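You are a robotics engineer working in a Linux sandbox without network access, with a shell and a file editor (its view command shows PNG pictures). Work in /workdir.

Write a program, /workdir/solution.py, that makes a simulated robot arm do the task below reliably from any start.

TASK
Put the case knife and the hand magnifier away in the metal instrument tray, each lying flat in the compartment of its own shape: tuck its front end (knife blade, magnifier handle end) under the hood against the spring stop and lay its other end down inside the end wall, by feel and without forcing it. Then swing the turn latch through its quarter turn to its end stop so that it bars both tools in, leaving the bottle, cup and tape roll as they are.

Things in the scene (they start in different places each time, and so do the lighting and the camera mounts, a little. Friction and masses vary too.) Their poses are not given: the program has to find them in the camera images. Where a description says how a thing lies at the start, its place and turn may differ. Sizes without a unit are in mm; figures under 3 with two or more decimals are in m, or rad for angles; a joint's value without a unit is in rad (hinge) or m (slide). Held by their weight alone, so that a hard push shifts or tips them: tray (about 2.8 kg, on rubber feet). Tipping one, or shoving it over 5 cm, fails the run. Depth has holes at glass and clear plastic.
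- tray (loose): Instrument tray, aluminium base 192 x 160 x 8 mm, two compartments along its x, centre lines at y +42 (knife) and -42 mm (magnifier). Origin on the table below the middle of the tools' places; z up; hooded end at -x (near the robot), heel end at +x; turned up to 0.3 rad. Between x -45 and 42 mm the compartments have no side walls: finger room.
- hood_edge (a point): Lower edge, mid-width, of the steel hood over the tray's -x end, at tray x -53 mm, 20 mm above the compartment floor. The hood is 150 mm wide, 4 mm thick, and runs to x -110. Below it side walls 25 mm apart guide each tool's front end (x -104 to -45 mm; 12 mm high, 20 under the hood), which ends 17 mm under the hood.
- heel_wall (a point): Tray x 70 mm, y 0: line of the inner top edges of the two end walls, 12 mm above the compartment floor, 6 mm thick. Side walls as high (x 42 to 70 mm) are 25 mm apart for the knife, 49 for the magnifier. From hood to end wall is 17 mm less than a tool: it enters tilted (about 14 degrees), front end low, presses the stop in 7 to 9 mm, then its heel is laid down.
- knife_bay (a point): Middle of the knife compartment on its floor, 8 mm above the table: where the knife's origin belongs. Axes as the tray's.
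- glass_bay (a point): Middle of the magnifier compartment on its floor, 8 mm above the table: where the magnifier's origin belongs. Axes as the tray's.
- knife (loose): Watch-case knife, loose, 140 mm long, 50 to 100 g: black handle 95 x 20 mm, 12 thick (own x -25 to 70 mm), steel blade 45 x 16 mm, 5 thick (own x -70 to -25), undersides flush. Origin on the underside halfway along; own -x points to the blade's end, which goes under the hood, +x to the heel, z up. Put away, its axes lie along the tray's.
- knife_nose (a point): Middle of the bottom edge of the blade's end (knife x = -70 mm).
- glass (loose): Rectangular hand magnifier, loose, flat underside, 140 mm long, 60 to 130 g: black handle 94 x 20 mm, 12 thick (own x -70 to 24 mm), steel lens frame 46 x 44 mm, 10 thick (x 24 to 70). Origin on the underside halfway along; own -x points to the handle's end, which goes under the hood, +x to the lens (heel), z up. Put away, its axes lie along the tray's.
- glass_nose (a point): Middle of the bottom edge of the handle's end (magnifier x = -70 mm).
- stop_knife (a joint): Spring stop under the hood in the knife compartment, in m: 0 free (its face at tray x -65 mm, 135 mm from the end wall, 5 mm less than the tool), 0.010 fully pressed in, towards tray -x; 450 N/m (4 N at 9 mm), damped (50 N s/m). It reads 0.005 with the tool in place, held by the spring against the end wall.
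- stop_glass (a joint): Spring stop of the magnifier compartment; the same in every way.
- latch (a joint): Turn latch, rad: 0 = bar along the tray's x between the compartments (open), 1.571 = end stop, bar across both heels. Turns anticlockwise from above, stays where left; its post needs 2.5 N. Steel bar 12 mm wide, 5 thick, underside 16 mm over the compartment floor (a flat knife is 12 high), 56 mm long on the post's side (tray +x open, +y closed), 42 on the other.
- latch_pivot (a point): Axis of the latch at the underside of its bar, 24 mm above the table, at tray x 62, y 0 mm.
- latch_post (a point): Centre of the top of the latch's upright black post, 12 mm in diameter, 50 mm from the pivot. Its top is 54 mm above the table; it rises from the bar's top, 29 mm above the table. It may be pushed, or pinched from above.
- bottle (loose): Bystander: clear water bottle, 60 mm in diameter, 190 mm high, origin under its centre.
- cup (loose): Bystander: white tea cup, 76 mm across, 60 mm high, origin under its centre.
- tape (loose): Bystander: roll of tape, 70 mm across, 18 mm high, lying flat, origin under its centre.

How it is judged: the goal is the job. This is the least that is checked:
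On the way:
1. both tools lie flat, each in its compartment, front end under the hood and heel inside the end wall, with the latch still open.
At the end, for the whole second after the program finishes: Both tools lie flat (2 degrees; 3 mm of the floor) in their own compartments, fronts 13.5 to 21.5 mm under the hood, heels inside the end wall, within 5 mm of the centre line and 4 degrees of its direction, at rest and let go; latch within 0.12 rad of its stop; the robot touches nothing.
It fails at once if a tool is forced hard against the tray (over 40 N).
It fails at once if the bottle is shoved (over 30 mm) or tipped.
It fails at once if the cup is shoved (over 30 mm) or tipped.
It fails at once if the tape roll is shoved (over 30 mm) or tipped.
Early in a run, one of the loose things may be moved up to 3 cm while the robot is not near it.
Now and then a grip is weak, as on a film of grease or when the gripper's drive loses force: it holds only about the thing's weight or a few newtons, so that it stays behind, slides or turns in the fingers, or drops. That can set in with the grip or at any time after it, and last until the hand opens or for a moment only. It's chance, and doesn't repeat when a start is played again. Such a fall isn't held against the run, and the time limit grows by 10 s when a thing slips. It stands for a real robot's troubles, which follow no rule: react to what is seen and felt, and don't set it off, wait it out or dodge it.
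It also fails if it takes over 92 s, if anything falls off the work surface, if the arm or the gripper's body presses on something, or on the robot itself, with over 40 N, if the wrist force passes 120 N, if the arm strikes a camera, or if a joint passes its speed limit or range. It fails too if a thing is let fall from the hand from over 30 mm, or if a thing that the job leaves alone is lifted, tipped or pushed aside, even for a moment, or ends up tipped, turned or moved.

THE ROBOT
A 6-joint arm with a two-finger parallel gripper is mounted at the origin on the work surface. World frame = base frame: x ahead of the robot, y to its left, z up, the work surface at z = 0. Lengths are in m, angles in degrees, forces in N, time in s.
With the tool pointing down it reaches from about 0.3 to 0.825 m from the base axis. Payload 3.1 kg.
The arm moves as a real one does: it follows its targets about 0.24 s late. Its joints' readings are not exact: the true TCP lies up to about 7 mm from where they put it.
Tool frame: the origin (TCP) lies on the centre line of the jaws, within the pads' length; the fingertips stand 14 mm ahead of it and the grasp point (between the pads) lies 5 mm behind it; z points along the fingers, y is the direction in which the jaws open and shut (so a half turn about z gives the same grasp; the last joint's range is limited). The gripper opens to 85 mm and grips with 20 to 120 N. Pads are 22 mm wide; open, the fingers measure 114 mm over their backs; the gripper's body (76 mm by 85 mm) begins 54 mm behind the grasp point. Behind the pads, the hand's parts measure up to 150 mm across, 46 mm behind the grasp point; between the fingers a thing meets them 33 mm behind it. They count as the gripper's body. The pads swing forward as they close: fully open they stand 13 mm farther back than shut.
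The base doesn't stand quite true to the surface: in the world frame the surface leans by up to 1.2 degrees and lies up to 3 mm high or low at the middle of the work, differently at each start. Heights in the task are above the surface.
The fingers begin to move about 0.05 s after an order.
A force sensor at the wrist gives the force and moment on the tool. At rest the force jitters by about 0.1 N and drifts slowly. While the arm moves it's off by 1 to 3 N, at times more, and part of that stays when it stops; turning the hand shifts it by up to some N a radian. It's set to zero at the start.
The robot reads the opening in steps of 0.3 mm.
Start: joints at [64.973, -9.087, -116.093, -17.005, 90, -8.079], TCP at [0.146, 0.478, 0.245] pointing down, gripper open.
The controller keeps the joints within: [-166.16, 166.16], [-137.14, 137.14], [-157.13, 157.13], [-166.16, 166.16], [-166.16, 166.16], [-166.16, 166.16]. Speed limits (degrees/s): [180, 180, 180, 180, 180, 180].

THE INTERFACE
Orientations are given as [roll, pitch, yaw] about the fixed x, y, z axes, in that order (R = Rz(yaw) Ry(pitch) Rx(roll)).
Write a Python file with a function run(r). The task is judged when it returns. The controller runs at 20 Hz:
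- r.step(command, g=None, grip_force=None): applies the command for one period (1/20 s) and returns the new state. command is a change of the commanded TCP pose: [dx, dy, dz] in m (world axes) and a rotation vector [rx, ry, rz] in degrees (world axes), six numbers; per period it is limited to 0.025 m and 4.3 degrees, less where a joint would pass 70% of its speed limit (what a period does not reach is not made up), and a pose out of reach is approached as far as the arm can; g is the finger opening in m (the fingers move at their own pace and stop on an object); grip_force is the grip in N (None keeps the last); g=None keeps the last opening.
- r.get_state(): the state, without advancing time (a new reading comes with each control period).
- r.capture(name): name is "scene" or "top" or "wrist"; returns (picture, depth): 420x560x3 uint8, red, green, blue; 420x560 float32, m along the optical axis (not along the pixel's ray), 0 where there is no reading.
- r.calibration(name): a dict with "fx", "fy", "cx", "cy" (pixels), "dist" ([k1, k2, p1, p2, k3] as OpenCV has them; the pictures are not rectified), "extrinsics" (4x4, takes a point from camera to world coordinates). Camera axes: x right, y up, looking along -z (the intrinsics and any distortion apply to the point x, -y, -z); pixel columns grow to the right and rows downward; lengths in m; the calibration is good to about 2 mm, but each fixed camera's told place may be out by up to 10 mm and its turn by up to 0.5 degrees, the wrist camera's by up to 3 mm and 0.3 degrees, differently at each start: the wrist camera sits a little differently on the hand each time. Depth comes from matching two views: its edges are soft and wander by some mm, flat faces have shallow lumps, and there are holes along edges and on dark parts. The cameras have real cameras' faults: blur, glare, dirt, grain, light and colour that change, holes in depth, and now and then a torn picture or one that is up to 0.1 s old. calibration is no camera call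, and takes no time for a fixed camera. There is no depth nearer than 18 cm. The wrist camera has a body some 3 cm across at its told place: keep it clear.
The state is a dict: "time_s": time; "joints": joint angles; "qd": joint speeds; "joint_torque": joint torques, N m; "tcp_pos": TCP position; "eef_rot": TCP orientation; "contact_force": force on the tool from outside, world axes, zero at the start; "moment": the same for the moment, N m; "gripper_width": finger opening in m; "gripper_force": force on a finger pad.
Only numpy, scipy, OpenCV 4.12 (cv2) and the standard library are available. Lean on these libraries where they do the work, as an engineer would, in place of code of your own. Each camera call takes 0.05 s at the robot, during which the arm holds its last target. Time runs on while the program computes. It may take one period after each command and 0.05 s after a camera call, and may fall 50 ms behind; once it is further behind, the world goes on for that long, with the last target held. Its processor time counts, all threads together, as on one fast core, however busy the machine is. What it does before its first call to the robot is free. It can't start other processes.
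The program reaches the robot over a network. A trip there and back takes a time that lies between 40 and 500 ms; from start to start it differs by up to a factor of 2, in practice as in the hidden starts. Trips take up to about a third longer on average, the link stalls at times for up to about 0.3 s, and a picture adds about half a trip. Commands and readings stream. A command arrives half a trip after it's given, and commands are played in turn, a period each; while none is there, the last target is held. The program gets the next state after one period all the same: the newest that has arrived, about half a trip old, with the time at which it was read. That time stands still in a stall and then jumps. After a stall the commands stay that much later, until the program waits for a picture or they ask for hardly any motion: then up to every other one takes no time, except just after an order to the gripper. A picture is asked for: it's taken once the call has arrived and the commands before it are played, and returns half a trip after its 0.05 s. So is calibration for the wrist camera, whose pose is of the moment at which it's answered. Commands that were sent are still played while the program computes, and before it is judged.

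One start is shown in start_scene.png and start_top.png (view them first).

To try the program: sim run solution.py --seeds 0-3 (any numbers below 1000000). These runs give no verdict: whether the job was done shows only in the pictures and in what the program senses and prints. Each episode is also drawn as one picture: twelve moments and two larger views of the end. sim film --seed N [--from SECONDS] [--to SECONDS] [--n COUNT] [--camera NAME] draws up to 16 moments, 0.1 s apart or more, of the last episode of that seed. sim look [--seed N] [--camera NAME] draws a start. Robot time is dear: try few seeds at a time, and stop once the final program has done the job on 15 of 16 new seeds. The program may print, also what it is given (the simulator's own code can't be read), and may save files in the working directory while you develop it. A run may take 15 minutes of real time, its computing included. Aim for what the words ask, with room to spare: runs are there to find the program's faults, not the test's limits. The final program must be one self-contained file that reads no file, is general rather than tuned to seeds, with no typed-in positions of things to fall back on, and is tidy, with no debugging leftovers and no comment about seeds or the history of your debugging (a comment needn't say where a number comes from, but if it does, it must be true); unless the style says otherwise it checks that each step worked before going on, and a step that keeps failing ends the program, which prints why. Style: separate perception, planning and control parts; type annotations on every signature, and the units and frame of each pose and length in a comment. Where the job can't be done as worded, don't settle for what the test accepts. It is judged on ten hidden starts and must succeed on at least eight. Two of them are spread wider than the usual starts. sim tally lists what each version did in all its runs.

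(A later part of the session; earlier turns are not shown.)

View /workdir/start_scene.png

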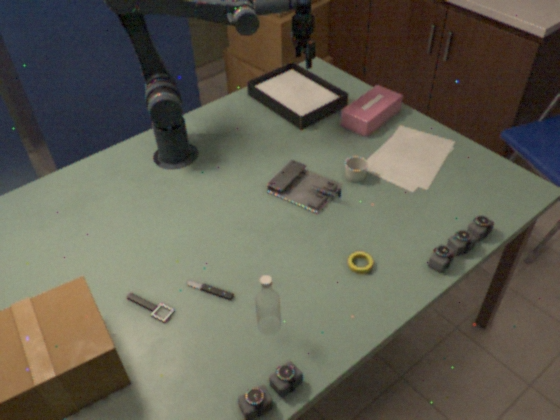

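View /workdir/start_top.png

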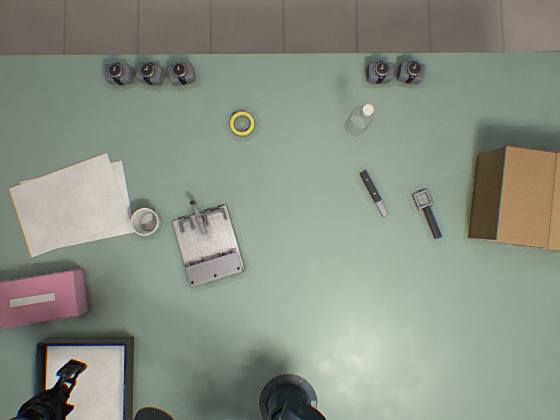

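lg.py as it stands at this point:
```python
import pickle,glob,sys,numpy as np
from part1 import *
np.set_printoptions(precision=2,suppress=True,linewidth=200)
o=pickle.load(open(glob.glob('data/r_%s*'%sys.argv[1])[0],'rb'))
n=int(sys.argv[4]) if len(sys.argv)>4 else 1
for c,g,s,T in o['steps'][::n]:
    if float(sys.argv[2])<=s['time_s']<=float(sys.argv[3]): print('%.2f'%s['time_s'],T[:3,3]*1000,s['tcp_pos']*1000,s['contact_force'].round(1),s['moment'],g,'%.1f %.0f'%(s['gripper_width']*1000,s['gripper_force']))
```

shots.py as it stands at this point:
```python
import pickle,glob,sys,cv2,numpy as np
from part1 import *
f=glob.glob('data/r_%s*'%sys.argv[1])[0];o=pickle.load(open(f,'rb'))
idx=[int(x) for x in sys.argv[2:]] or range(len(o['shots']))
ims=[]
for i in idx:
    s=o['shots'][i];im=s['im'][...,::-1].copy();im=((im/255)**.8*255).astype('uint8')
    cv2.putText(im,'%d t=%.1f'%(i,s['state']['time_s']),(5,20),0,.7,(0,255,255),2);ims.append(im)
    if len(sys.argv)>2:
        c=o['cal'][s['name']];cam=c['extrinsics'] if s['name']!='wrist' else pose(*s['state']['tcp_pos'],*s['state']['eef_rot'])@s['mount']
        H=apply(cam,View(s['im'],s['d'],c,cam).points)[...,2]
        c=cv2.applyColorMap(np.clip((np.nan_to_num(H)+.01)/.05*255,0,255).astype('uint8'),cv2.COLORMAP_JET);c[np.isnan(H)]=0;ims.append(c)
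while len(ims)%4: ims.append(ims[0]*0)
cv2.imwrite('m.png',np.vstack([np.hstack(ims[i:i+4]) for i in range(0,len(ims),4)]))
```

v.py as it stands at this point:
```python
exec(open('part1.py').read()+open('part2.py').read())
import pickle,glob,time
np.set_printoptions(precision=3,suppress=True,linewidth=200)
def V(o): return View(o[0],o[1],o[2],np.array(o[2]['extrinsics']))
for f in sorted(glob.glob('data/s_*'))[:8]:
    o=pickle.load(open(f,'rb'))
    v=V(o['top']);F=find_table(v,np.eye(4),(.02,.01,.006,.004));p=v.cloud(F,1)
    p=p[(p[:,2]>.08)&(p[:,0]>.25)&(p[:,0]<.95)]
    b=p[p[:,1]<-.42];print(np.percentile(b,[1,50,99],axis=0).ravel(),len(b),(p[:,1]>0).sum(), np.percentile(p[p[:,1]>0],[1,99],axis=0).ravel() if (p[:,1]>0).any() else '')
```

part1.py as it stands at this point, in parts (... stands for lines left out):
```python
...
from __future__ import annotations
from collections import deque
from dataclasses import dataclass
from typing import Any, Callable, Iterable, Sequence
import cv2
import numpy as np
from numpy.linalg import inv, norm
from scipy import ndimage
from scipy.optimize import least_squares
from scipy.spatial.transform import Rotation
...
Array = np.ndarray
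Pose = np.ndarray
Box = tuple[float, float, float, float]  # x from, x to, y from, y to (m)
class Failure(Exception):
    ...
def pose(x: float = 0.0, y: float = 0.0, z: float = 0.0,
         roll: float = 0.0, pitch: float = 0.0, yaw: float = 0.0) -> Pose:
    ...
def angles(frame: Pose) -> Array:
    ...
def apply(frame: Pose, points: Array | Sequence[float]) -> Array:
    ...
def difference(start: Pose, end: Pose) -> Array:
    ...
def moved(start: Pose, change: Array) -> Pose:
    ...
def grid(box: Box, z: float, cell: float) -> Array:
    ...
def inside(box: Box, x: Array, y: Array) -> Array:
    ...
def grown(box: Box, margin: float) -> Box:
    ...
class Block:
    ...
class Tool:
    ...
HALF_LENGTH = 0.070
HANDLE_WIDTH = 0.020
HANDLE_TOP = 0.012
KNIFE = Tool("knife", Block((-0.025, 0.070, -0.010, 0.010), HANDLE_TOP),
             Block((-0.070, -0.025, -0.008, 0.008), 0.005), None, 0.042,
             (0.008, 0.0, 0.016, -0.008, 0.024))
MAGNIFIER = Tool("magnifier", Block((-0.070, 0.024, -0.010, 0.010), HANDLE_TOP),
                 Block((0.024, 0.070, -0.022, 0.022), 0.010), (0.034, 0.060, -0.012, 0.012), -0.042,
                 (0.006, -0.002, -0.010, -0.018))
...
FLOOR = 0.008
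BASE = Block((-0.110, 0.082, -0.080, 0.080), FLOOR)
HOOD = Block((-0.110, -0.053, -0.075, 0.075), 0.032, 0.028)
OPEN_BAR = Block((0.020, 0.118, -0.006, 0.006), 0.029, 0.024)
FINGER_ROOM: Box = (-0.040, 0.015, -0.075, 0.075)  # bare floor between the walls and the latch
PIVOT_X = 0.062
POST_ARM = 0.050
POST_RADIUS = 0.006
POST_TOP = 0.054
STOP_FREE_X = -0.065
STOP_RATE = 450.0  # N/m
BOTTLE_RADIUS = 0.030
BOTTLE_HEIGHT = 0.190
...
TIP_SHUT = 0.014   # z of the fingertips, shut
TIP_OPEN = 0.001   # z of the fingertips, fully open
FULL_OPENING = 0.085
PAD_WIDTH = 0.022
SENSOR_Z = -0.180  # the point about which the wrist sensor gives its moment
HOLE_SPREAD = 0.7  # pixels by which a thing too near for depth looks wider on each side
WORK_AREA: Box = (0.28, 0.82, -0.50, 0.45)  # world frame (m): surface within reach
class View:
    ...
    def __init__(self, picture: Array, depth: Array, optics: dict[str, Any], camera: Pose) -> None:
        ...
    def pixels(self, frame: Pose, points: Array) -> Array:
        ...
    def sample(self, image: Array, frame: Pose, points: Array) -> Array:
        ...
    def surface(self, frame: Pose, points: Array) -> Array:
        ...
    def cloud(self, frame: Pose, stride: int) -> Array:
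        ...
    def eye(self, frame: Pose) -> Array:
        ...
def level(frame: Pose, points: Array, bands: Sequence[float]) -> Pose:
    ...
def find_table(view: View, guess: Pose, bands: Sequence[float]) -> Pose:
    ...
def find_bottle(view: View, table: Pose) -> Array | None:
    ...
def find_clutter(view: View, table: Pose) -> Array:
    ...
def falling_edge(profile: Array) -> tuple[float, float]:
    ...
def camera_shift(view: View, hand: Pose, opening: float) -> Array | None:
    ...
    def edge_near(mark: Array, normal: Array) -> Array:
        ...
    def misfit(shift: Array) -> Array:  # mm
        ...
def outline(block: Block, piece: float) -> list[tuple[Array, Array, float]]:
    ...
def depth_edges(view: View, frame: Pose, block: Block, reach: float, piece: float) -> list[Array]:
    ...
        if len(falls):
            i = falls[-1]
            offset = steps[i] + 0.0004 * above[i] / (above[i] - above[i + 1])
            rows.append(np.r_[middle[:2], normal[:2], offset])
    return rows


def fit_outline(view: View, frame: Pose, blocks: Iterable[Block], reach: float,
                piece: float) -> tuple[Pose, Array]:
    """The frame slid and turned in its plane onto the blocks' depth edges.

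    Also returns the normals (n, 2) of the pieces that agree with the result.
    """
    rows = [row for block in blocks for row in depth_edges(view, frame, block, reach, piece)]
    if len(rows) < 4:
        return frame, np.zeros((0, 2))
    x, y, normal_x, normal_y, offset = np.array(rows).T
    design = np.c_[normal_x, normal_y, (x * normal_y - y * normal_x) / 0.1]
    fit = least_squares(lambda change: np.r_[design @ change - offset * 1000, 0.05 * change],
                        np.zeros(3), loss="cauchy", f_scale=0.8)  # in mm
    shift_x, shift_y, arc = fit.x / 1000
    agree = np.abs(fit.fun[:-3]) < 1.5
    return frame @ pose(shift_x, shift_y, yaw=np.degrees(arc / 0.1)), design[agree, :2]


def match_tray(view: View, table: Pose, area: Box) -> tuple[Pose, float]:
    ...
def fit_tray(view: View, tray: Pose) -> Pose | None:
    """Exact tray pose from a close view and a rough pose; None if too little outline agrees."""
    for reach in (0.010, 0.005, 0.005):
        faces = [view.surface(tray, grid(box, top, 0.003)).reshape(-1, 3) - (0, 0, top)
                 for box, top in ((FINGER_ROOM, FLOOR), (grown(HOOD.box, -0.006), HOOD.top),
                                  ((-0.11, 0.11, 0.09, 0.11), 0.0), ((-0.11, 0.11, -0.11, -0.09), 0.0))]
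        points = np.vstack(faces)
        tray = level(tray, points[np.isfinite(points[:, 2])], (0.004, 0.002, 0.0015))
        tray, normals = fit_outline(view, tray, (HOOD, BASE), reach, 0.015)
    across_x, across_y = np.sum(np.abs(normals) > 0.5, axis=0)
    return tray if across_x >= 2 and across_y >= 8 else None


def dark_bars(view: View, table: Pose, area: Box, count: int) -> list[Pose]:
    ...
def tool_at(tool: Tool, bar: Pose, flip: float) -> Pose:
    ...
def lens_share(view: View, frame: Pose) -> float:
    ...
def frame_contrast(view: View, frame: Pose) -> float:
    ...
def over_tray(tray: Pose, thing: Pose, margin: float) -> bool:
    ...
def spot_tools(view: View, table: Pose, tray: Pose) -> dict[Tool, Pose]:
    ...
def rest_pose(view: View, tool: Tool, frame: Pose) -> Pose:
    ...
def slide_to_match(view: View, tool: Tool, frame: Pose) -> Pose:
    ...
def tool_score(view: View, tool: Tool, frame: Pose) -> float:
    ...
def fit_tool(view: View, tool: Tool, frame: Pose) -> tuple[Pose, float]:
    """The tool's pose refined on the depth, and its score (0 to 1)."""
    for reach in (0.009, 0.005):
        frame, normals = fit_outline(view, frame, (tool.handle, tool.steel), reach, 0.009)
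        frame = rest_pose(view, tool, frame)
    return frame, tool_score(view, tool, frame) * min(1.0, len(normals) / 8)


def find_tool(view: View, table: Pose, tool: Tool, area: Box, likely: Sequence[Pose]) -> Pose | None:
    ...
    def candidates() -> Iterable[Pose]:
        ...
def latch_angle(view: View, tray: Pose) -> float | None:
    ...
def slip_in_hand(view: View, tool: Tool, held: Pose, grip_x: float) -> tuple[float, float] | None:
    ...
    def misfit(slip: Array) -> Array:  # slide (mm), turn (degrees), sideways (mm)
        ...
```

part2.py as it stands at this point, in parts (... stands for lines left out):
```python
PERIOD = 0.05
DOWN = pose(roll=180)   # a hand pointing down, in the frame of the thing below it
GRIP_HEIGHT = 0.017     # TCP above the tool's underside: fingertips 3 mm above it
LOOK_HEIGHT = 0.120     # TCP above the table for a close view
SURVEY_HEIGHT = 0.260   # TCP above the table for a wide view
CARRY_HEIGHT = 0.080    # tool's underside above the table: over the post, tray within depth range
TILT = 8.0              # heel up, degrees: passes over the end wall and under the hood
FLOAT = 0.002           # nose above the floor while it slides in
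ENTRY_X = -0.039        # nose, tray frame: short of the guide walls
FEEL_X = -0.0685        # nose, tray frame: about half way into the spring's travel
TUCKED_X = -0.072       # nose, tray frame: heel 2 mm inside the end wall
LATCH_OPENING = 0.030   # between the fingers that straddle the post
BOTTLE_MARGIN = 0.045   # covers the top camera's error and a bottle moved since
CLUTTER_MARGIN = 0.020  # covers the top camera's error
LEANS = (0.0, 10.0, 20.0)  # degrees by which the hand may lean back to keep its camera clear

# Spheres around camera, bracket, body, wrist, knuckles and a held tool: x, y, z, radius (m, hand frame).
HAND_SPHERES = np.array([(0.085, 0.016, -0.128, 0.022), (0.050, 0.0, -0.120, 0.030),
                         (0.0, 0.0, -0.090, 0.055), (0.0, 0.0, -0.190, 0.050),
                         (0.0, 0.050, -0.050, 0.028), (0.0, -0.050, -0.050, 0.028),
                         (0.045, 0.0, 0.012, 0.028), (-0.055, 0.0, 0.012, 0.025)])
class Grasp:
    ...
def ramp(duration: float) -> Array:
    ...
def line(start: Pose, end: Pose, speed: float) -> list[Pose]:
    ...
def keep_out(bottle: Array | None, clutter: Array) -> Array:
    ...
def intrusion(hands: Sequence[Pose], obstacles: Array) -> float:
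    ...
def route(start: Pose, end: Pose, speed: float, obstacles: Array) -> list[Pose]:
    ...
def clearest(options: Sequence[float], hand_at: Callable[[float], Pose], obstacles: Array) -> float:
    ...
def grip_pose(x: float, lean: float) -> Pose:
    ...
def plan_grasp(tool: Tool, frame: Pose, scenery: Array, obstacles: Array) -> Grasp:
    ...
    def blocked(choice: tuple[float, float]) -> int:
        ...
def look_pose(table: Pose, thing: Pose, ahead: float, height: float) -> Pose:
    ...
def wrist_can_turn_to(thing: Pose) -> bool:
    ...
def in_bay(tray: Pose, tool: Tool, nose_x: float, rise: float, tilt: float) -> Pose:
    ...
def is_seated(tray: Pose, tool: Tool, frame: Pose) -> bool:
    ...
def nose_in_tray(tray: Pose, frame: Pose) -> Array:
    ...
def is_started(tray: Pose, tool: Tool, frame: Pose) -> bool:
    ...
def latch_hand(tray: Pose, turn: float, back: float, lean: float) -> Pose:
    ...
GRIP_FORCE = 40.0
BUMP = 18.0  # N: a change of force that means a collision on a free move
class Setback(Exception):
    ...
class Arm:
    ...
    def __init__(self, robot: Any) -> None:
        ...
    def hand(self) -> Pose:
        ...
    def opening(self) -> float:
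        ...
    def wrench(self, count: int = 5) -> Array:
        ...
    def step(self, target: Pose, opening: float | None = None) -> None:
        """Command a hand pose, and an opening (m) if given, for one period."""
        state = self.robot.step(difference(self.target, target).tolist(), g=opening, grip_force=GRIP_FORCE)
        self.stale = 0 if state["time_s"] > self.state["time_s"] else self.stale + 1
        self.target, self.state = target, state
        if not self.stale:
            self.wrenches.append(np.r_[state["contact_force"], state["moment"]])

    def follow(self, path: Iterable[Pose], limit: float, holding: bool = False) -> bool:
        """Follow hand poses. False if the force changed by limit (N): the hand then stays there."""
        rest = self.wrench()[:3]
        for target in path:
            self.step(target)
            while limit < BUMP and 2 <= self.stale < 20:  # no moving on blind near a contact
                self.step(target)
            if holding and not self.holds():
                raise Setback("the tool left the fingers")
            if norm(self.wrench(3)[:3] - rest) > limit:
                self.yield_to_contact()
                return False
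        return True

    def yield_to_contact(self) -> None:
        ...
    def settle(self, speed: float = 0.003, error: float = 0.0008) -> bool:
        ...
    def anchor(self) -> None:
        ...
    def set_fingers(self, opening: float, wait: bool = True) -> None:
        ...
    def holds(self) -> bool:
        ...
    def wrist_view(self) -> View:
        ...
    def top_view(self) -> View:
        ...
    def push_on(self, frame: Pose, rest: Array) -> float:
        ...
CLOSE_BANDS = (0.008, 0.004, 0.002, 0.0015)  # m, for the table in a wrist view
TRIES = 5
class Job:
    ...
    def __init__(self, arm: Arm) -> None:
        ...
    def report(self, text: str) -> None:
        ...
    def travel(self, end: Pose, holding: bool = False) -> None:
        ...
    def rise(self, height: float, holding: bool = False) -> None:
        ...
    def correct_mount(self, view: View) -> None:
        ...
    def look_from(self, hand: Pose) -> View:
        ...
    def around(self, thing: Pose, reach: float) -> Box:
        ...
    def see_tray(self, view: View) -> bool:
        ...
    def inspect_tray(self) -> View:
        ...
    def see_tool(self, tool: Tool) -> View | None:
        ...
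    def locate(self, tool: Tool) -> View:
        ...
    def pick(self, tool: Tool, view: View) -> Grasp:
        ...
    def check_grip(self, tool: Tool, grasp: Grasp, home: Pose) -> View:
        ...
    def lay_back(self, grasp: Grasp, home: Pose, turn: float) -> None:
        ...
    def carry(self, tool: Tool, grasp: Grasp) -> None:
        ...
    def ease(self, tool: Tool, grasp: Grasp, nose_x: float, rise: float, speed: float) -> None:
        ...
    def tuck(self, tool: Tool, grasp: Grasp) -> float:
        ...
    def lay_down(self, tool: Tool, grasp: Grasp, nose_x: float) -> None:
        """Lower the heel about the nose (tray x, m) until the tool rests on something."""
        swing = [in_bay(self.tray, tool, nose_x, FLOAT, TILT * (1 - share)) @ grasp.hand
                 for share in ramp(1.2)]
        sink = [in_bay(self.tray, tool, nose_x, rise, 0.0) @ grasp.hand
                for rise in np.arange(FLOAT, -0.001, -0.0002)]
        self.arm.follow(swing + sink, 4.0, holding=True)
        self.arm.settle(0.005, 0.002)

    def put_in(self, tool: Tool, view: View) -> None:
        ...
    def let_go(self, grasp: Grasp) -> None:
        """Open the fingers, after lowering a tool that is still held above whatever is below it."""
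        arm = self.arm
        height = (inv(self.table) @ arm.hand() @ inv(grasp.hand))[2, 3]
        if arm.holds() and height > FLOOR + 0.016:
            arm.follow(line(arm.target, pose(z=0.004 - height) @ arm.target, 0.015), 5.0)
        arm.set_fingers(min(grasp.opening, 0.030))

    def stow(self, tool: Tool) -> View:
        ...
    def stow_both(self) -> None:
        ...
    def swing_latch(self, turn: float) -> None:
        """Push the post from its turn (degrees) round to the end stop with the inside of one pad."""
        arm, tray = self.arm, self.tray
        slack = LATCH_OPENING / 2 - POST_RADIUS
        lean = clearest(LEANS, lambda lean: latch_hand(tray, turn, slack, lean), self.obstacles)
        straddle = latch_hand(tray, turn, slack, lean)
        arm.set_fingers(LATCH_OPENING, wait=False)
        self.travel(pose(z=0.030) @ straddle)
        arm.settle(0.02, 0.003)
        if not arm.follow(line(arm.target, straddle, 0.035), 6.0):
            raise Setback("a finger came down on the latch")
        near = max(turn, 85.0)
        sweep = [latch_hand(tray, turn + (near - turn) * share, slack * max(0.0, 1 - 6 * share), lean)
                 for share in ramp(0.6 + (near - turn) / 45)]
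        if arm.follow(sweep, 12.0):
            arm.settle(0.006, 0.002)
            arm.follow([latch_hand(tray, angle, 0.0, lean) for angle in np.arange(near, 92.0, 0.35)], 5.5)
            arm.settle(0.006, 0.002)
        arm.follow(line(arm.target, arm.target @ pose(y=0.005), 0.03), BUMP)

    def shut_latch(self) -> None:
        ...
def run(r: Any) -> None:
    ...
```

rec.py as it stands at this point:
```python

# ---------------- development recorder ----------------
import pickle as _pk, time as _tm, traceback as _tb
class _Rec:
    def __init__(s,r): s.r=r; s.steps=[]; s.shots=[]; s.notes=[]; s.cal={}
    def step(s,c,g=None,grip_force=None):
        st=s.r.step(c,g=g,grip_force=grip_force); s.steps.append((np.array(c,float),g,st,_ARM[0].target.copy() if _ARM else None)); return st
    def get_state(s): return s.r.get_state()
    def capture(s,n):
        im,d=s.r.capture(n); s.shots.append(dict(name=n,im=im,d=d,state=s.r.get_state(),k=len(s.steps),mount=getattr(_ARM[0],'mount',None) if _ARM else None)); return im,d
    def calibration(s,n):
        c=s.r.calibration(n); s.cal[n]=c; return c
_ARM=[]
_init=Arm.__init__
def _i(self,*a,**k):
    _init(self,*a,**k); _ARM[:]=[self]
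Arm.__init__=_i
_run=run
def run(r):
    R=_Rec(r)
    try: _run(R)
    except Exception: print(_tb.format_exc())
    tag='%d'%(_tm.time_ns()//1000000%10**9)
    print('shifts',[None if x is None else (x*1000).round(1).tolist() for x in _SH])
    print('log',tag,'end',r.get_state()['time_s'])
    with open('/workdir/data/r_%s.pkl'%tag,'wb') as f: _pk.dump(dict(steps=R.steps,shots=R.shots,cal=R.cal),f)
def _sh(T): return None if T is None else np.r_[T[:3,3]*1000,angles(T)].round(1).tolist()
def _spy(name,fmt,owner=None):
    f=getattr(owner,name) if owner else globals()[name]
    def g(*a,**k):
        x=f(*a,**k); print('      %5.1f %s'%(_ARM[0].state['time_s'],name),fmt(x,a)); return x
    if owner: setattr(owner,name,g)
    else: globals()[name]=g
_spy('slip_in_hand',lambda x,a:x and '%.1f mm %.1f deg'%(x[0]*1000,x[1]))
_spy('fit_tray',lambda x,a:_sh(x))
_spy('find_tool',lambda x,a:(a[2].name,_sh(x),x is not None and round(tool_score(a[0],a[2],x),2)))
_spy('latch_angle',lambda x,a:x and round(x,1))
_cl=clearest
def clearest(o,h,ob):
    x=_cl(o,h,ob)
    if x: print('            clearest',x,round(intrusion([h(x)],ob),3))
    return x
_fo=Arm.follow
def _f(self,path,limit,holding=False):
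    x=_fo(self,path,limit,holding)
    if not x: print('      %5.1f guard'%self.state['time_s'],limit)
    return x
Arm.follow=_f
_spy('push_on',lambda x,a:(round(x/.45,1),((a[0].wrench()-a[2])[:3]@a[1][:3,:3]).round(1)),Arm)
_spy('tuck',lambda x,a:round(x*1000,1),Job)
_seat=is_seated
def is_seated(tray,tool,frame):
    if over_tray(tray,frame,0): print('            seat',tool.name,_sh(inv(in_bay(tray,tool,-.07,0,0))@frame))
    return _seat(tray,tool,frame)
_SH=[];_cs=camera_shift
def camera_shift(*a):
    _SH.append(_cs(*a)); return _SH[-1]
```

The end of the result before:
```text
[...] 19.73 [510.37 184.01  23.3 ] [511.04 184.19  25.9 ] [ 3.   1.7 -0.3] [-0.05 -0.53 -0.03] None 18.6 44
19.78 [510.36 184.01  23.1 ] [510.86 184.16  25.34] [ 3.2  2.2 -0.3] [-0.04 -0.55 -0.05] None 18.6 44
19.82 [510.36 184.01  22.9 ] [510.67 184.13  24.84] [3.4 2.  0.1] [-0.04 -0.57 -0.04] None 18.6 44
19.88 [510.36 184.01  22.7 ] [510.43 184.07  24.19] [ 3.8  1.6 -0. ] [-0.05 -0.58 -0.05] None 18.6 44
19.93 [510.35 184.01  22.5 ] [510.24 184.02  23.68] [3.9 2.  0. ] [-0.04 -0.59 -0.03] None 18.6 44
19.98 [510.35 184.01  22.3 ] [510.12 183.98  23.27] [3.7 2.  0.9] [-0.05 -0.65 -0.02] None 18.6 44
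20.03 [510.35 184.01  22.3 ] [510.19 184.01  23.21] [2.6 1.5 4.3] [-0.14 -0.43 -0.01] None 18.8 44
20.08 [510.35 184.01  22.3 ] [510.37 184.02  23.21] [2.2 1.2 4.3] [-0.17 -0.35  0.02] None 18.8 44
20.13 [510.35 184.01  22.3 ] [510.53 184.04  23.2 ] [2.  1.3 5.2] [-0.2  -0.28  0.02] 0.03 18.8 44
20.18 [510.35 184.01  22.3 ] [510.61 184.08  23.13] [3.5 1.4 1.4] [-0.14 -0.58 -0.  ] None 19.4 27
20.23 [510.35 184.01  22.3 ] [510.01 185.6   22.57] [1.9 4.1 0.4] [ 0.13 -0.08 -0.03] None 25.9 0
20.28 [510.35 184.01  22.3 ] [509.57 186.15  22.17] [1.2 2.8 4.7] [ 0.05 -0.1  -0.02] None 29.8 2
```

```bash
cd /workdir; python3 lg.py 222144637 20.1 20.8 | cut -c1-150; echo;  python3 lg.py 222116770 18.9 20.3 | cut -c1-150; echo;  python3 lg.py 222116770 38.6 40.0 | cut -c1-150; python3 shots.py 222187309 5 6 7 9
```

View /workdir/m.png

```text
20.13 [510.35 184.01  22.3 ] [510.53 184.04  23.2 ] [2.  1.3 5.2] [-0.2  -0.28  0.02] 0.03 18.8 44
20.18 [510.35 184.01  22.3 ] [510.61 184.08  23.13] [3.5 1.4 1.4] [-0.14 -0.58 -0.  ] None 19.4 27
20.23 [510.35 184.01  22.3 ] [510.01 185.6   22.57] [1.9 4.1 0.4] [ 0.13 -0.08 -0.03] None 25.9 0
20.28 [510.35 184.01  22.3 ] [509.57 186.15  22.17] [1.2 2.8 4.7] [ 0.05 -0.1  -0.02] None 29.8 2
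20.33 [510.35 184.01  22.3 ] [509.47 186.32  22.13] [0.4 2.7 3.6] [ 0.01 -0.   -0.03] None 30.0 2
20.38 [510.35 184.01  24.02] [509.49 186.34  22.17] [0.5 2.8 2.4] [ 0.04  0.1  -0.05] None 30.0 1
20.43 [510.35 184.01  28.65] [509.47 186.32  22.17] [0.7 3.  1.9] [ 0.11 -0.   -0.02] None 30.0 1
20.48 [510.35 184.01  35.35] [509.43 186.31  22.16] [1.  2.9 2. ] [ 0.16 -0.13 -0.02] None 30.0 1
20.53 [510.35 184.01  43.28] [509.16 186.13  22.27] [ 0.6  2.4 -0.3] [ 0.09 -0.03 -0.03] None 30.0 0
20.58 [510.35 184.01  51.64] [508.51 185.34  23.76] [ 0.5  1.5 -1.2] [ 0.06 -0.03 -0.02] None 30.0 0
20.63 [510.35 184.01  59.58] [508.35 184.79  27.79] [ 0.2  2.6 -0.4] [ 0.07 -0.04 -0.04] None 30.0 0
20.68 [510.35 184.01  66.28] [508.32 184.6   33.2 ] [0.1 1.9 0. ] [ 0.08 -0.02 -0.03] None 30.0 0
20.73 [510.35 184.01  70.9 ] [508.74 184.6   39.72] [-0.1  2.2  0.1] [ 0.07 -0.02 -0.03] None 30.0 0
20.77 [510.35 184.01  72.63] [509.09 184.65  45.33] [ 0.5  2.4 -0. ] [ 0.08 -0.02 -0.03] 0.085 30.0 0

18.93 [491.31 218.75  25.01] [492.09 219.57  27.94] [ 4.  -2.6 -0.6] [-0.11 -0.44  0.07] None 18.6 43
18.98 [491.31 218.75  25.01] [492.12 219.57  27.92] [ 4.  -2.7  0. ] [-0.13 -0.44  0.08] None 18.6 43
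19.03 [491.31 218.75  25.01] [492.06 219.55  27.48] [ 4.1 -1.8  0.6] [-0.06 -0.44  0.06] None 18.6 43
19.08 [491.31 218.75  25.01] [491.92 219.49  26.91] [ 4.  -2.4  0.8] [-0.11 -0.47  0.09] None 18.6 43
19.13 [491.31 218.75  25.01] [491.71 219.4   26.27] [ 4.  -2.7  0.4] [-0.12 -0.5   0.09] None 18.6 43
19.18 [491.31 218.75  25.01] [491.83 219.44  26.16] [ 3.7 -2.7  1.8] [-0.17 -0.43  0.1 ] None 18.6 43
19.23 [491.31 218.75  25.01] [491.97 219.47  26.14] [ 3.4 -3.1  2.9] [-0.22 -0.4   0.08] None 18.6 44
19.28 [491.31 218.75  25.01] [492.08 219.49  26.14] [ 3.4 -3.2  4.1] [-0.27 -0.38  0.1 ] 0.03 18.6 44
19.33 [491.31 218.75  25.01] [492.14 219.51  26.12] [ 3.2 -3.3  5.1] [-0.29 -0.36  0.1 ] None 18.6 44
19.38 [491.31 218.75  25.01] [491.43 219.68  25.2 ] [ 1.5 -2.8  0.3] [-0.1   0.07  0.08] None 23.5 0
19.43 [491.31 218.75  25.01] [490.8  221.25  24.73] [ 2.3 -2.9  1.2] [-0.11  0.05  0.08] None 29.5 0
19.48 [491.31 218.75  25.01] [490.48 222.    24.68] [ 1.6 -1.8  0.8] [-0.04  0.08  0.1 ] None 30.0 0
19.53 [491.31 218.75  26.69] [490.34 222.17  24.58] [ 1.6 -2.9  0.7] [-0.15  0.04  0.08] None 30.0 0
19.58 [491.31 218.75  31.19] [490.19 222.45  24.52] [ 2.  -2.9  1.1] [-0.14 -0.03  0.09] None 30.0 0
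19.63 [491.31 218.75  37.71] [490.22 222.49  24.59] [ 1.6 -2.4  0.9] [-0.11  0.05  0.08] None 30.0 0
19.68 [491.31 218.75  45.44] [490.09 222.46  24.64] [ 1.8 -2.3  0.6] [-0.09  0.04  0.09] None 30.0 0
19.73 [491.31 218.75  53.57] [489.94 222.35  26.21] [ 1.8 -2.1  0. ] [-0.06  0.09  0.09] None 30.0 0
19.78 [491.31 218.75  61.3 ] [490.41 221.78  30.06] [ 2.3 -2.8 -0.9] [-0.08  0.05  0.09] None 30.0 0
19.83 [491.31 218.75  67.82] [490.95 221.57  35.48] [ 2.2 -2.9 -0.8] [-0.1   0.06  0.08] None 30.0 0
19.88 [491.31 218.75  72.32] [491.31 221.58  41.63] [ 2.1 -2.7 -0.5] [-0.09  0.06  0.07] None 30.0 0
19.93 [491.31 218.75  74.  ] [491.48 221.58  47.97] [ 1.2 -2.1  0.3] [-0.1   0.06  0.09] 0.085 30.0 0
19.98 [491.31 218.75  74.  ] [491.48 221.58  54.05] [ 1.5 -1.9  1.1] [-0.08  0.07  0.08] None 30.0 0
20.03 [491.05 217.93  75.27] [491.32 221.62  59.26] [ 1.3 -2.1  2. ] [-0.09  0.07  0.09] None 34.7 0
20.08 [490.35 215.7   78.71] [490.94 221.62  63.19] [ 1.8 -2.3  1.3] [-0.1   0.05  0.08] None 42.0 0
20.13 [489.32 212.41  83.77] [490.17 221.53  66.03] [ 2.3 -2.5  1.3] [-0.08  0.05  0.08] None 49.4 0
20.15 [488.07 208.42  89.92] [489.8  221.51  66.85] [ 1.7 -1.9  1.2] [-0.08  0.05  0.08] None 51.9 0
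20.15 [486.71 204.07  96.61] [489.8  221.51  66.85] [ 1.7 -1.9  1.2] [-0.08  0.05  0.08] None 51.9 0
20.15 [485.35 199.72 103.3 ] [489.8  221.51  66.85] [ 1.7 -1.9  1.2] [-0.08  0.05  0.08] None 51.9 0

38.62 [486.15 135.49  25.76] [486.2  135.39  26.9 ] [ 4.2 -3.  -1.6] [-0.22 -0.66  0.11] None 18.6 44
38.67 [486.14 135.49  25.56] [486.28 135.42  26.9 ] [ 4.3 -2.9 -1.6] [-0.21 -0.65  0.11] None 18.6 44
38.73 [486.14 135.49  25.36] [486.38 135.46  26.96] [ 4.3 -3.  -1.5] [-0.2  -0.64  0.11] None 18.6 44
38.77 [486.13 135.49  25.16] [486.48 135.49  27.02] [ 4.3 -3.  -1.6] [-0.19 -0.63  0.1 ] None 18.6 44
38.83 [486.13 135.49  24.96] [486.58 135.51  27.09] [ 4.2 -3.1 -1.6] [-0.19 -0.62  0.1 ] None 18.6 44
38.88 [486.12 135.49  24.76] [486.65 135.53  27.15] [ 4.2 -2.9 -1.7] [-0.19 -0.62  0.09] None 18.6 44
38.92 [486.12 135.49  24.56] [486.7  135.53  27.18] [ 4.2 -2.9 -1.7] [-0.19 -0.62  0.11] None 18.6 44
38.98 [486.12 135.49  24.36] [486.72 135.53  27.19] [ 4.  -2.9 -1.6] [-0.19 -0.61  0.09] None 18.6 44
39.02 [486.11 135.49  24.16] [486.69 135.53  26.9 ] [ 4.3 -2.6 -0.9] [-0.16 -0.6   0.08] None 18.6 44
39.08 [486.11 135.49  23.96] [486.56 135.55  26.43] [ 4.2 -2.1 -0.4] [-0.13 -0.61  0.07] None 18.6 44
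39.12 [486.1  135.49  23.76] [486.35 135.52  25.85] [ 4.1 -2.4 -0.2] [-0.1  -0.64  0.06] None 18.6 44
39.17 [486.1  135.49  23.76] [486.07 135.48  25.2 ] [ 4.4 -2.5 -0.4] [-0.11 -0.66  0.08] None 18.6 44
39.23 [486.1  135.49  23.76] [485.99 135.47  24.74] [ 4.2 -2.8 -0.1] [-0.15 -0.6   0.07] None 18.6 44
39.27 [486.1  135.49  23.76] [486.2  135.49  24.66] [ 4.  -2.6  0.5] [-0.16 -0.59  0.08] None 18.6 44
39.33 [486.1  135.49  23.76] [486.4  135.5   24.65] [ 3.7 -2.9  1.9] [-0.23 -0.5   0.09] None 18.6 44
39.38 [486.1  135.49  23.76] [486.53 135.5   24.63] [ 3.4 -3.1  3. ] [-0.25 -0.46  0.1 ] 0.03 18.6 44
39.42 [486.1  135.49  23.76] [486.63 135.52  24.63] [ 3.3 -3.3  3.6] [-0.26 -0.42  0.11] None 18.6 44
39.48 [486.1  135.49  23.76] [485.96 135.66  23.85] [ 1.6 -2.3  0.6] [-0.1  -0.03  0.1 ] None 23.5 0
39.52 [486.1  135.49  23.76] [485.8  136.39  23.59] [ 1.7 -2.1  0.4] [-0.05 -0.08  0.08] None 29.5 0
39.58 [486.1  135.49  23.76] [485.71 136.69  23.59] [ 1.8 -2.3  0.1] [-0.08 -0.06  0.09] None 30.0 0
39.62 [486.1  135.49  25.48] [485.58 136.87  23.5 ] [ 1.2 -2.7 -0.2] [-0.07 -0.04  0.09] None 30.0 0
39.67 [486.1  135.49  30.11] [485.71 136.96  23.68] [ 1.4 -2.6  0.1] [-0.08 -0.05  0.09] None 30.0 0
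39.73 [486.1  135.49  36.8 ] [485.52 136.91  23.46] [ 1.  -2.5 -0.6] [-0.08 -0.04  0.09] None 30.0 0
39.77 [486.1  135.49  44.73] [485.64 136.76  23.77] [ 1.7 -2.2 -0.2] [-0.05 -0.09  0.09] None 30.0 0
39.83 [486.1  135.49  53.08] [484.98 136.37  25.04] [ 1.2 -2.4 -0.6] [-0.08 -0.07  0.1 ] None 30.0 0
39.88 [486.1  135.49  61.01] [484.49 136.15  28.37] [ 0.2 -2.1 -0.7] [-0.08 -0.06  0.09] None 30.0 0
39.92 [486.1  135.49  67.71] [484.34 136.05  33.26] [ 2.1 -2.  -1. ] [-0.06 -0.05  0.08] None 30.0 0
39.98 [486.1  135.49  72.33] [484.7  136.03  39.43] [ 1.7 -2.8 -0.9] [-0.07 -0.06  0.1 ] None 30.0 0
```

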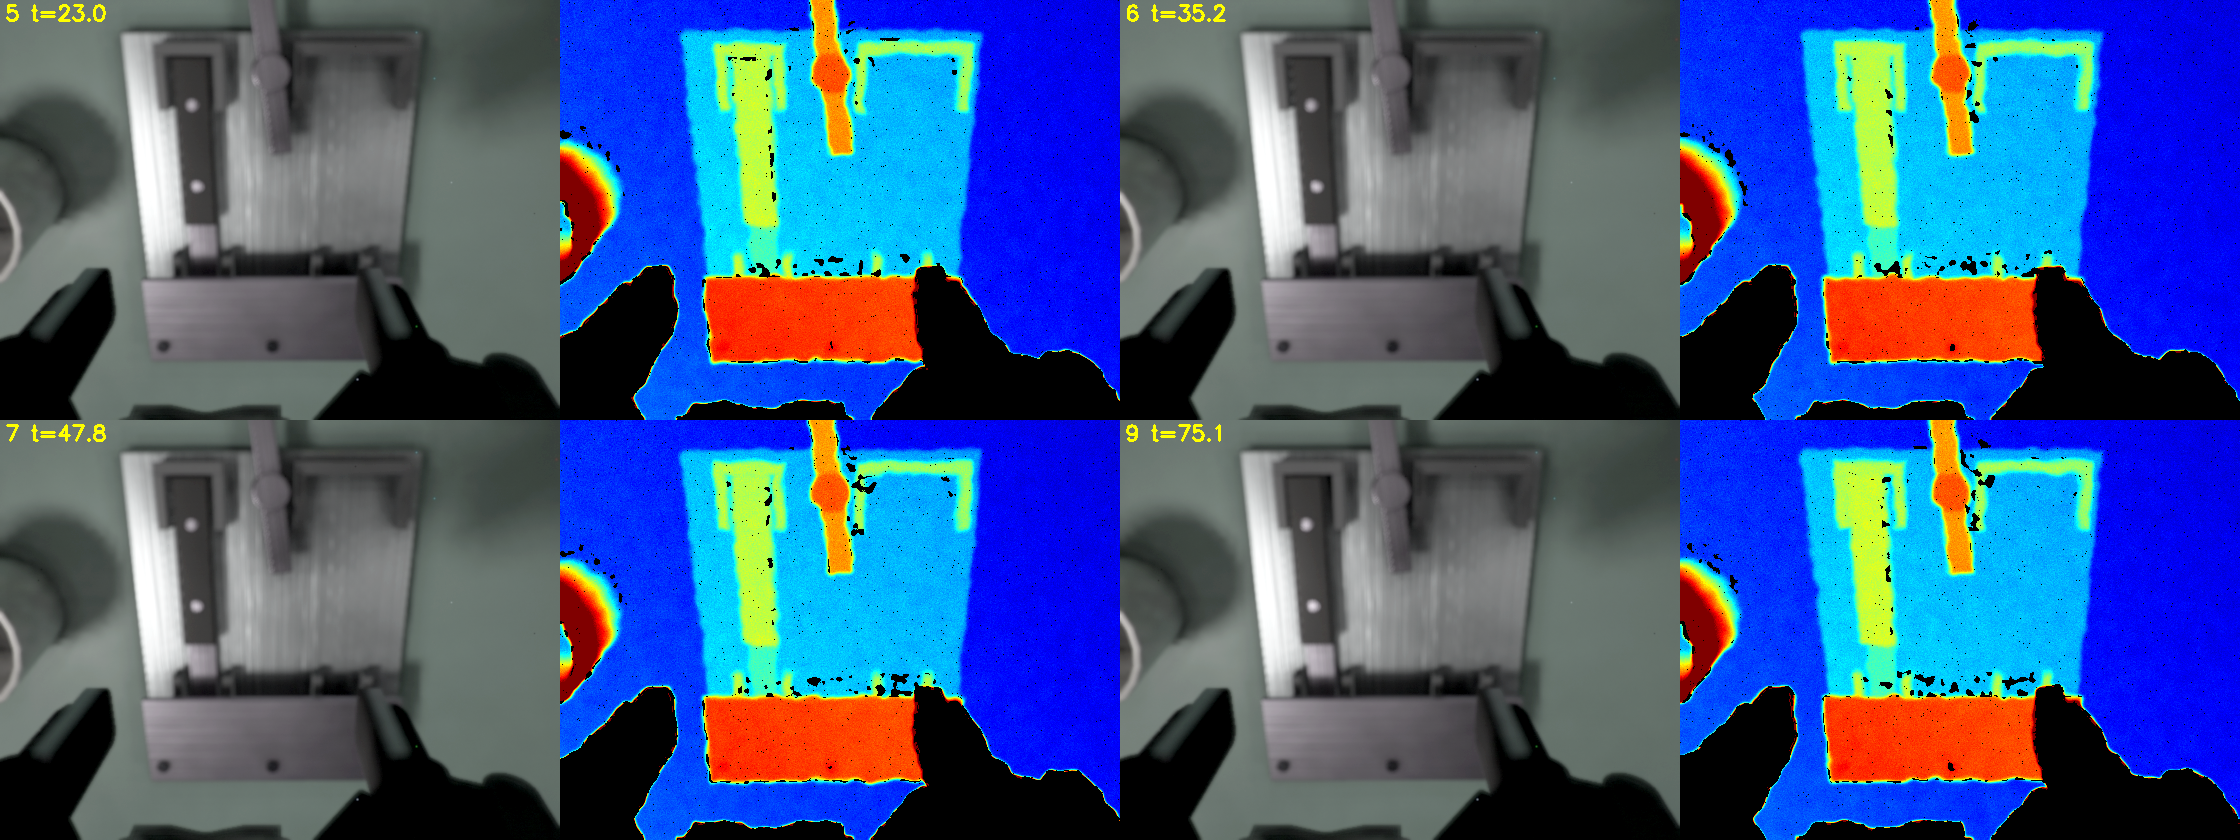

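```bash
cd /workdir; python3 - <<'E'
def rep(a,b):
    global s
    assert s.count(a)>=1,a
    s=s.replace(a,b)
s=open('part1.py').read()
a=s.index('def fit_outline('); b=s.index('    if len(rows) < 4:')
s=s[:a]+'''def fit_outline(frame: Pose, rows: Sequence[Array]) -> tuple[Pose, Array]:
    """The frame slid and turned in its plane onto depth edges (rows as from depth_edges).

    Also returns the normals (n, 2) of the pieces that agree with the result.
    """
'''+s[b:]
rep("        tray, normals = fit_outline(view, tray, (HOOD, BASE), reach, 0.015)\n",
"""        tray, normals = fit_outline(tray, [row for block in (HOOD, BASE)
                                           for row in depth_edges(view, tray, block, reach, 0.015)])
""")
rep("        frame, normals = fit_outline(view, frame, (tool.handle, tool.steel), reach, 0.009)\n",
"""        rows = [row for block in (tool.handle, tool.steel)
                for row in depth_edges(view, frame, block, reach, 0.009)]
        # Edges that face the heel are left out: in depth they merge with the tray's end wall.
        frame, normals = fit_outline(frame, [row for row in rows if row[2] < 0.5])
""")
rep("for reach in (0.009, 0.005):","for reach in (0.011, 0.005):")
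open('part1.py','w').write(s)
s=open('part2.py').read()
rep('''    def follow(self, path: Iterable[Pose], limit: float, holding: bool = False) -> bool:
        """Follow hand poses. False if the force changed by limit (N): the hand then stays there."""
''','''    def follow(self, path: Iterable[Pose], limit: float, holding: bool = False, sideways: float = 1.0) -> bool:
        """Follow hand poses. False if the force changed by limit (N): the hand then stays there.

        The level part of the force counts with the weight sideways.
        """
''')
rep("norm(self.wrench(3)[:3] - rest) > limit","norm((self.wrench(3)[:3] - rest) * (sideways, sideways, 1.0)) > limit")
rep("swing + sink, 4.0, holding=True","swing + sink, 4.0, holding=True, sideways=0.35")
rep("TUCKED_X = -0.072 ","TUCKED_X = -0.0718")
rep("min(grasp.opening, 0.030)","min(grasp.opening, 0.034)")
rep("np.arange(near, 92.0, 0.35)","np.arange(near, 91.3, 0.35)")
open('part2.py','w').write(s)
s=open('rec.py').read()
rep("def _f(self,path,limit,holding=False):\n    x=_fo(self,path,limit,holding)","def _f(self,path,limit,*a,**k):\n    x=_fo(self,path,limit,*a,**k)")
open('rec.py','w').write(s)
E
cat > v.py <<'E'
exec(open('part1.py').read()+open('part2.py').read())
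import pickle,glob,time
np.set_printoptions(precision=1,suppress=True,linewidth=200)
def hand(s): return pose(*s['tcp_pos'],*s['eef_rot'])
def sh(T): return None if T is None else np.r_[T[:3,3]*1000,angles(T)]
for tag in ('221130210','221889433','221850943','222144637','222187309','222116770','222155348'):
    o=pickle.load(open('data/r_%s.pkl'%tag,'rb'));S=o['shots'];print(tag)
    for i,s in enumerate(S):
        if s['name']!='wrist' or s['state']['gripper_width']<.08 or s['state']['time_s']<2: continue
        v=View(s['im'],s['d'],o['cal']['wrist'],hand(s['state'])@s['mount']);F=find_table(v,np.eye(4),CLOSE_BANDS);x,y,_=s['state']['tcp_pos']
        if y<-.05: continue
        T,sc=match_tray(v,F,grown((x,x,y,y),.06));T=fit_tray(v,T)
        out=[]
        for tool in (KNIFE,MAGNIFIER):
            for likely in ([],[in_bay(T,tool,-.066,.001,1)]):
                G=find_tool(v,F,tool,grown((x,x,y,y),.13),likely)
                out.append('-' if G is None else '%s %.2f'%(sh(inv(in_bay(T,tool,-.07,0,0))@G)[[0,1,2,4,5]],tool_score(v,tool,G)))
        print('  ',i,*out)
E
OMP_NUM_THREADS=1 python3 v.py
```

```text
221130210
   8 - - [ 5.7 -0.7  6.4 -5.1  0.9] 0.92 [ 5.7 -0.8  6.4 -5.1  0.9] 0.92
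221889433
   4 [ 1.5  0.2  0.3 -0.   0. ] 0.86 [ 1.5  0.2  0.3  0.  -0. ] 0.86 - -
   19 - [1.  0.2 0.3 0.1 0.1] 0.86 [ 0.5  0.1  0.1  0.3 -0.1] 0.91 [ 0.2  0.1  0.1  0.1 -0.2] 0.91
   20 [ 0.9  0.1  0.2 -0.3 -0.1] 0.74 [ 0.7  0.1  0.3 -0.3  0. ] 0.76 [ 0.6 -0.   0.1  0.1 -0.1] 0.49 [ 0.6 -0.   0.1  0.1 -0.3] 0.50
221850943
   4 [ 1.  -0.2  0.2  0.  -0.9] 0.91 [ 0.9 -0.3  0.2  0.1 -0.9] 0.91 - -
   9 [ 0.8  0.2  0.1 -0.1 -0.2] 0.89 [ 0.8  0.2  0.1 -0.1 -0.2] 0.90 [-0.3  0.8  0.   0.3  0.2] 0.92 [-0.3  0.8  0.   0.4  0.2] 0.91
   10 [ 1.1  0.4  0.1 -0.4 -0.4] 0.76 [ 0.9  0.5  0.  -0.3 -0.6] 0.76 [ 0.2  0.9  0.2  0.6 -0.2] 0.50 [ 0.1  0.9  0.2  0.6 -0.3] 0.51
222144637
   5 [ 2.6  0.2  0.3 -0.3 -0.6] 0.89 [ 2.5  0.2  0.3 -0.3 -0.5] 0.89 - -
   6 [ 1.3  2.3  1.  -0.4  1.2] 0.88 [ 1.1  2.3  1.  -0.4  1.3] 0.90 - -
   10 [ 1.8  2.3  1.1 -0.5  1. ] 0.88 [ 1.7  2.2  1.1 -0.4  0.9] 0.88 [ 0.5 -1.2  0.4  0.1 -0.3] 0.91 [ 0.7 -1.2  0.3  0.1 -0.5] 0.93
   11 [ 1.7  1.8  0.9 -1.2  0.2] 0.72 [ 1.6  2.   0.9 -1.1  0.5] 0.72 [-0.3 -1.5  0.3  0.  -0.3] 0.58 [-0.3 -1.5  0.3  0.  -0.3] 0.58
222187309
   5 [ 0.2 -0.3  0.  -0.3 -0.2] 0.87 [ 0.4 -0.3  0.  -0.4 -0.1] 0.83 - -
   6 [ 0.3 -0.1  0.1 -0.3 -0.4] 0.90 [ 0.2 -0.1  0.2 -0.3 -0.3] 0.90 - -
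   7 [ 0.6 -0.   0.2 -0.2 -0.2] 0.88 [ 0.9 -0.   0.2 -0.2 -0.3] 0.88 - -
   8 [ 0.3  0.9  0.9 -0.7  0.7] 0.88 [ 1.8  0.9  0.8 -0.7  0.8] 0.86 - -
   9 [ 1.   1.4  0.8 -0.5  0.8] 0.88 [ 0.8  1.5  0.8 -0.4  1.1] 0.88 - -
222116770
   5 [ 1.8  0.7  0.3 -0.2  0.1] 0.90 [ 1.6  0.7  0.3 -0.2  0. ] 0.90 - -
   9 [1.7 0.7 0.4 0.  0.2] 0.90 [1.8 0.6 0.4 0.1 0.4] 0.90 [0.9 0.  0.2 0.1 0.5] 0.92 [1.  0.  0.2 0.  0.5] 0.92
   10 [ 1.4  0.8  0.4 -0.3 -0.3] 0.77 [ 1.3  0.8  0.3 -0.3 -0.1] 0.77 [ 0.8  0.1  0.2 -0.1  0.1] 0.52 [ 0.8  0.1  0.2 -0.1  0.1] 0.52
222155348
   5 [ 1.2 -0.1  0.1 -0.4 -0.2] 0.85 [ 1.3 -0.1  0.1 -0.5 -0.3] 0.85 - -
   6 [ 1.4  0.2  0.5 -0.4  0.6] 0.88 [ 1.5  0.2  0.5 -0.5  0.9] 0.85 - -
   10 [ 1.4  0.1  0.4 -0.5  0.8] 0.89 [ 1.4  0.1  0.4 -0.5  0.7] 0.89 [ 0.7 -0.5  0.2  0.1  0.1] 0.92 [ 0.9 -0.5  0.2  0.1  0. ] 0.93
   11 [ 1.7  0.1  0.4 -1.2  0.5] 0.76 [ 1.7  0.1  0.4 -1.2  0.5] 0.76 [ 0.4 -0.8  0.1  0.3  0.2] 0.54 [ 0.5 -0.7  0.1  0.2  0.1] 0.54
```

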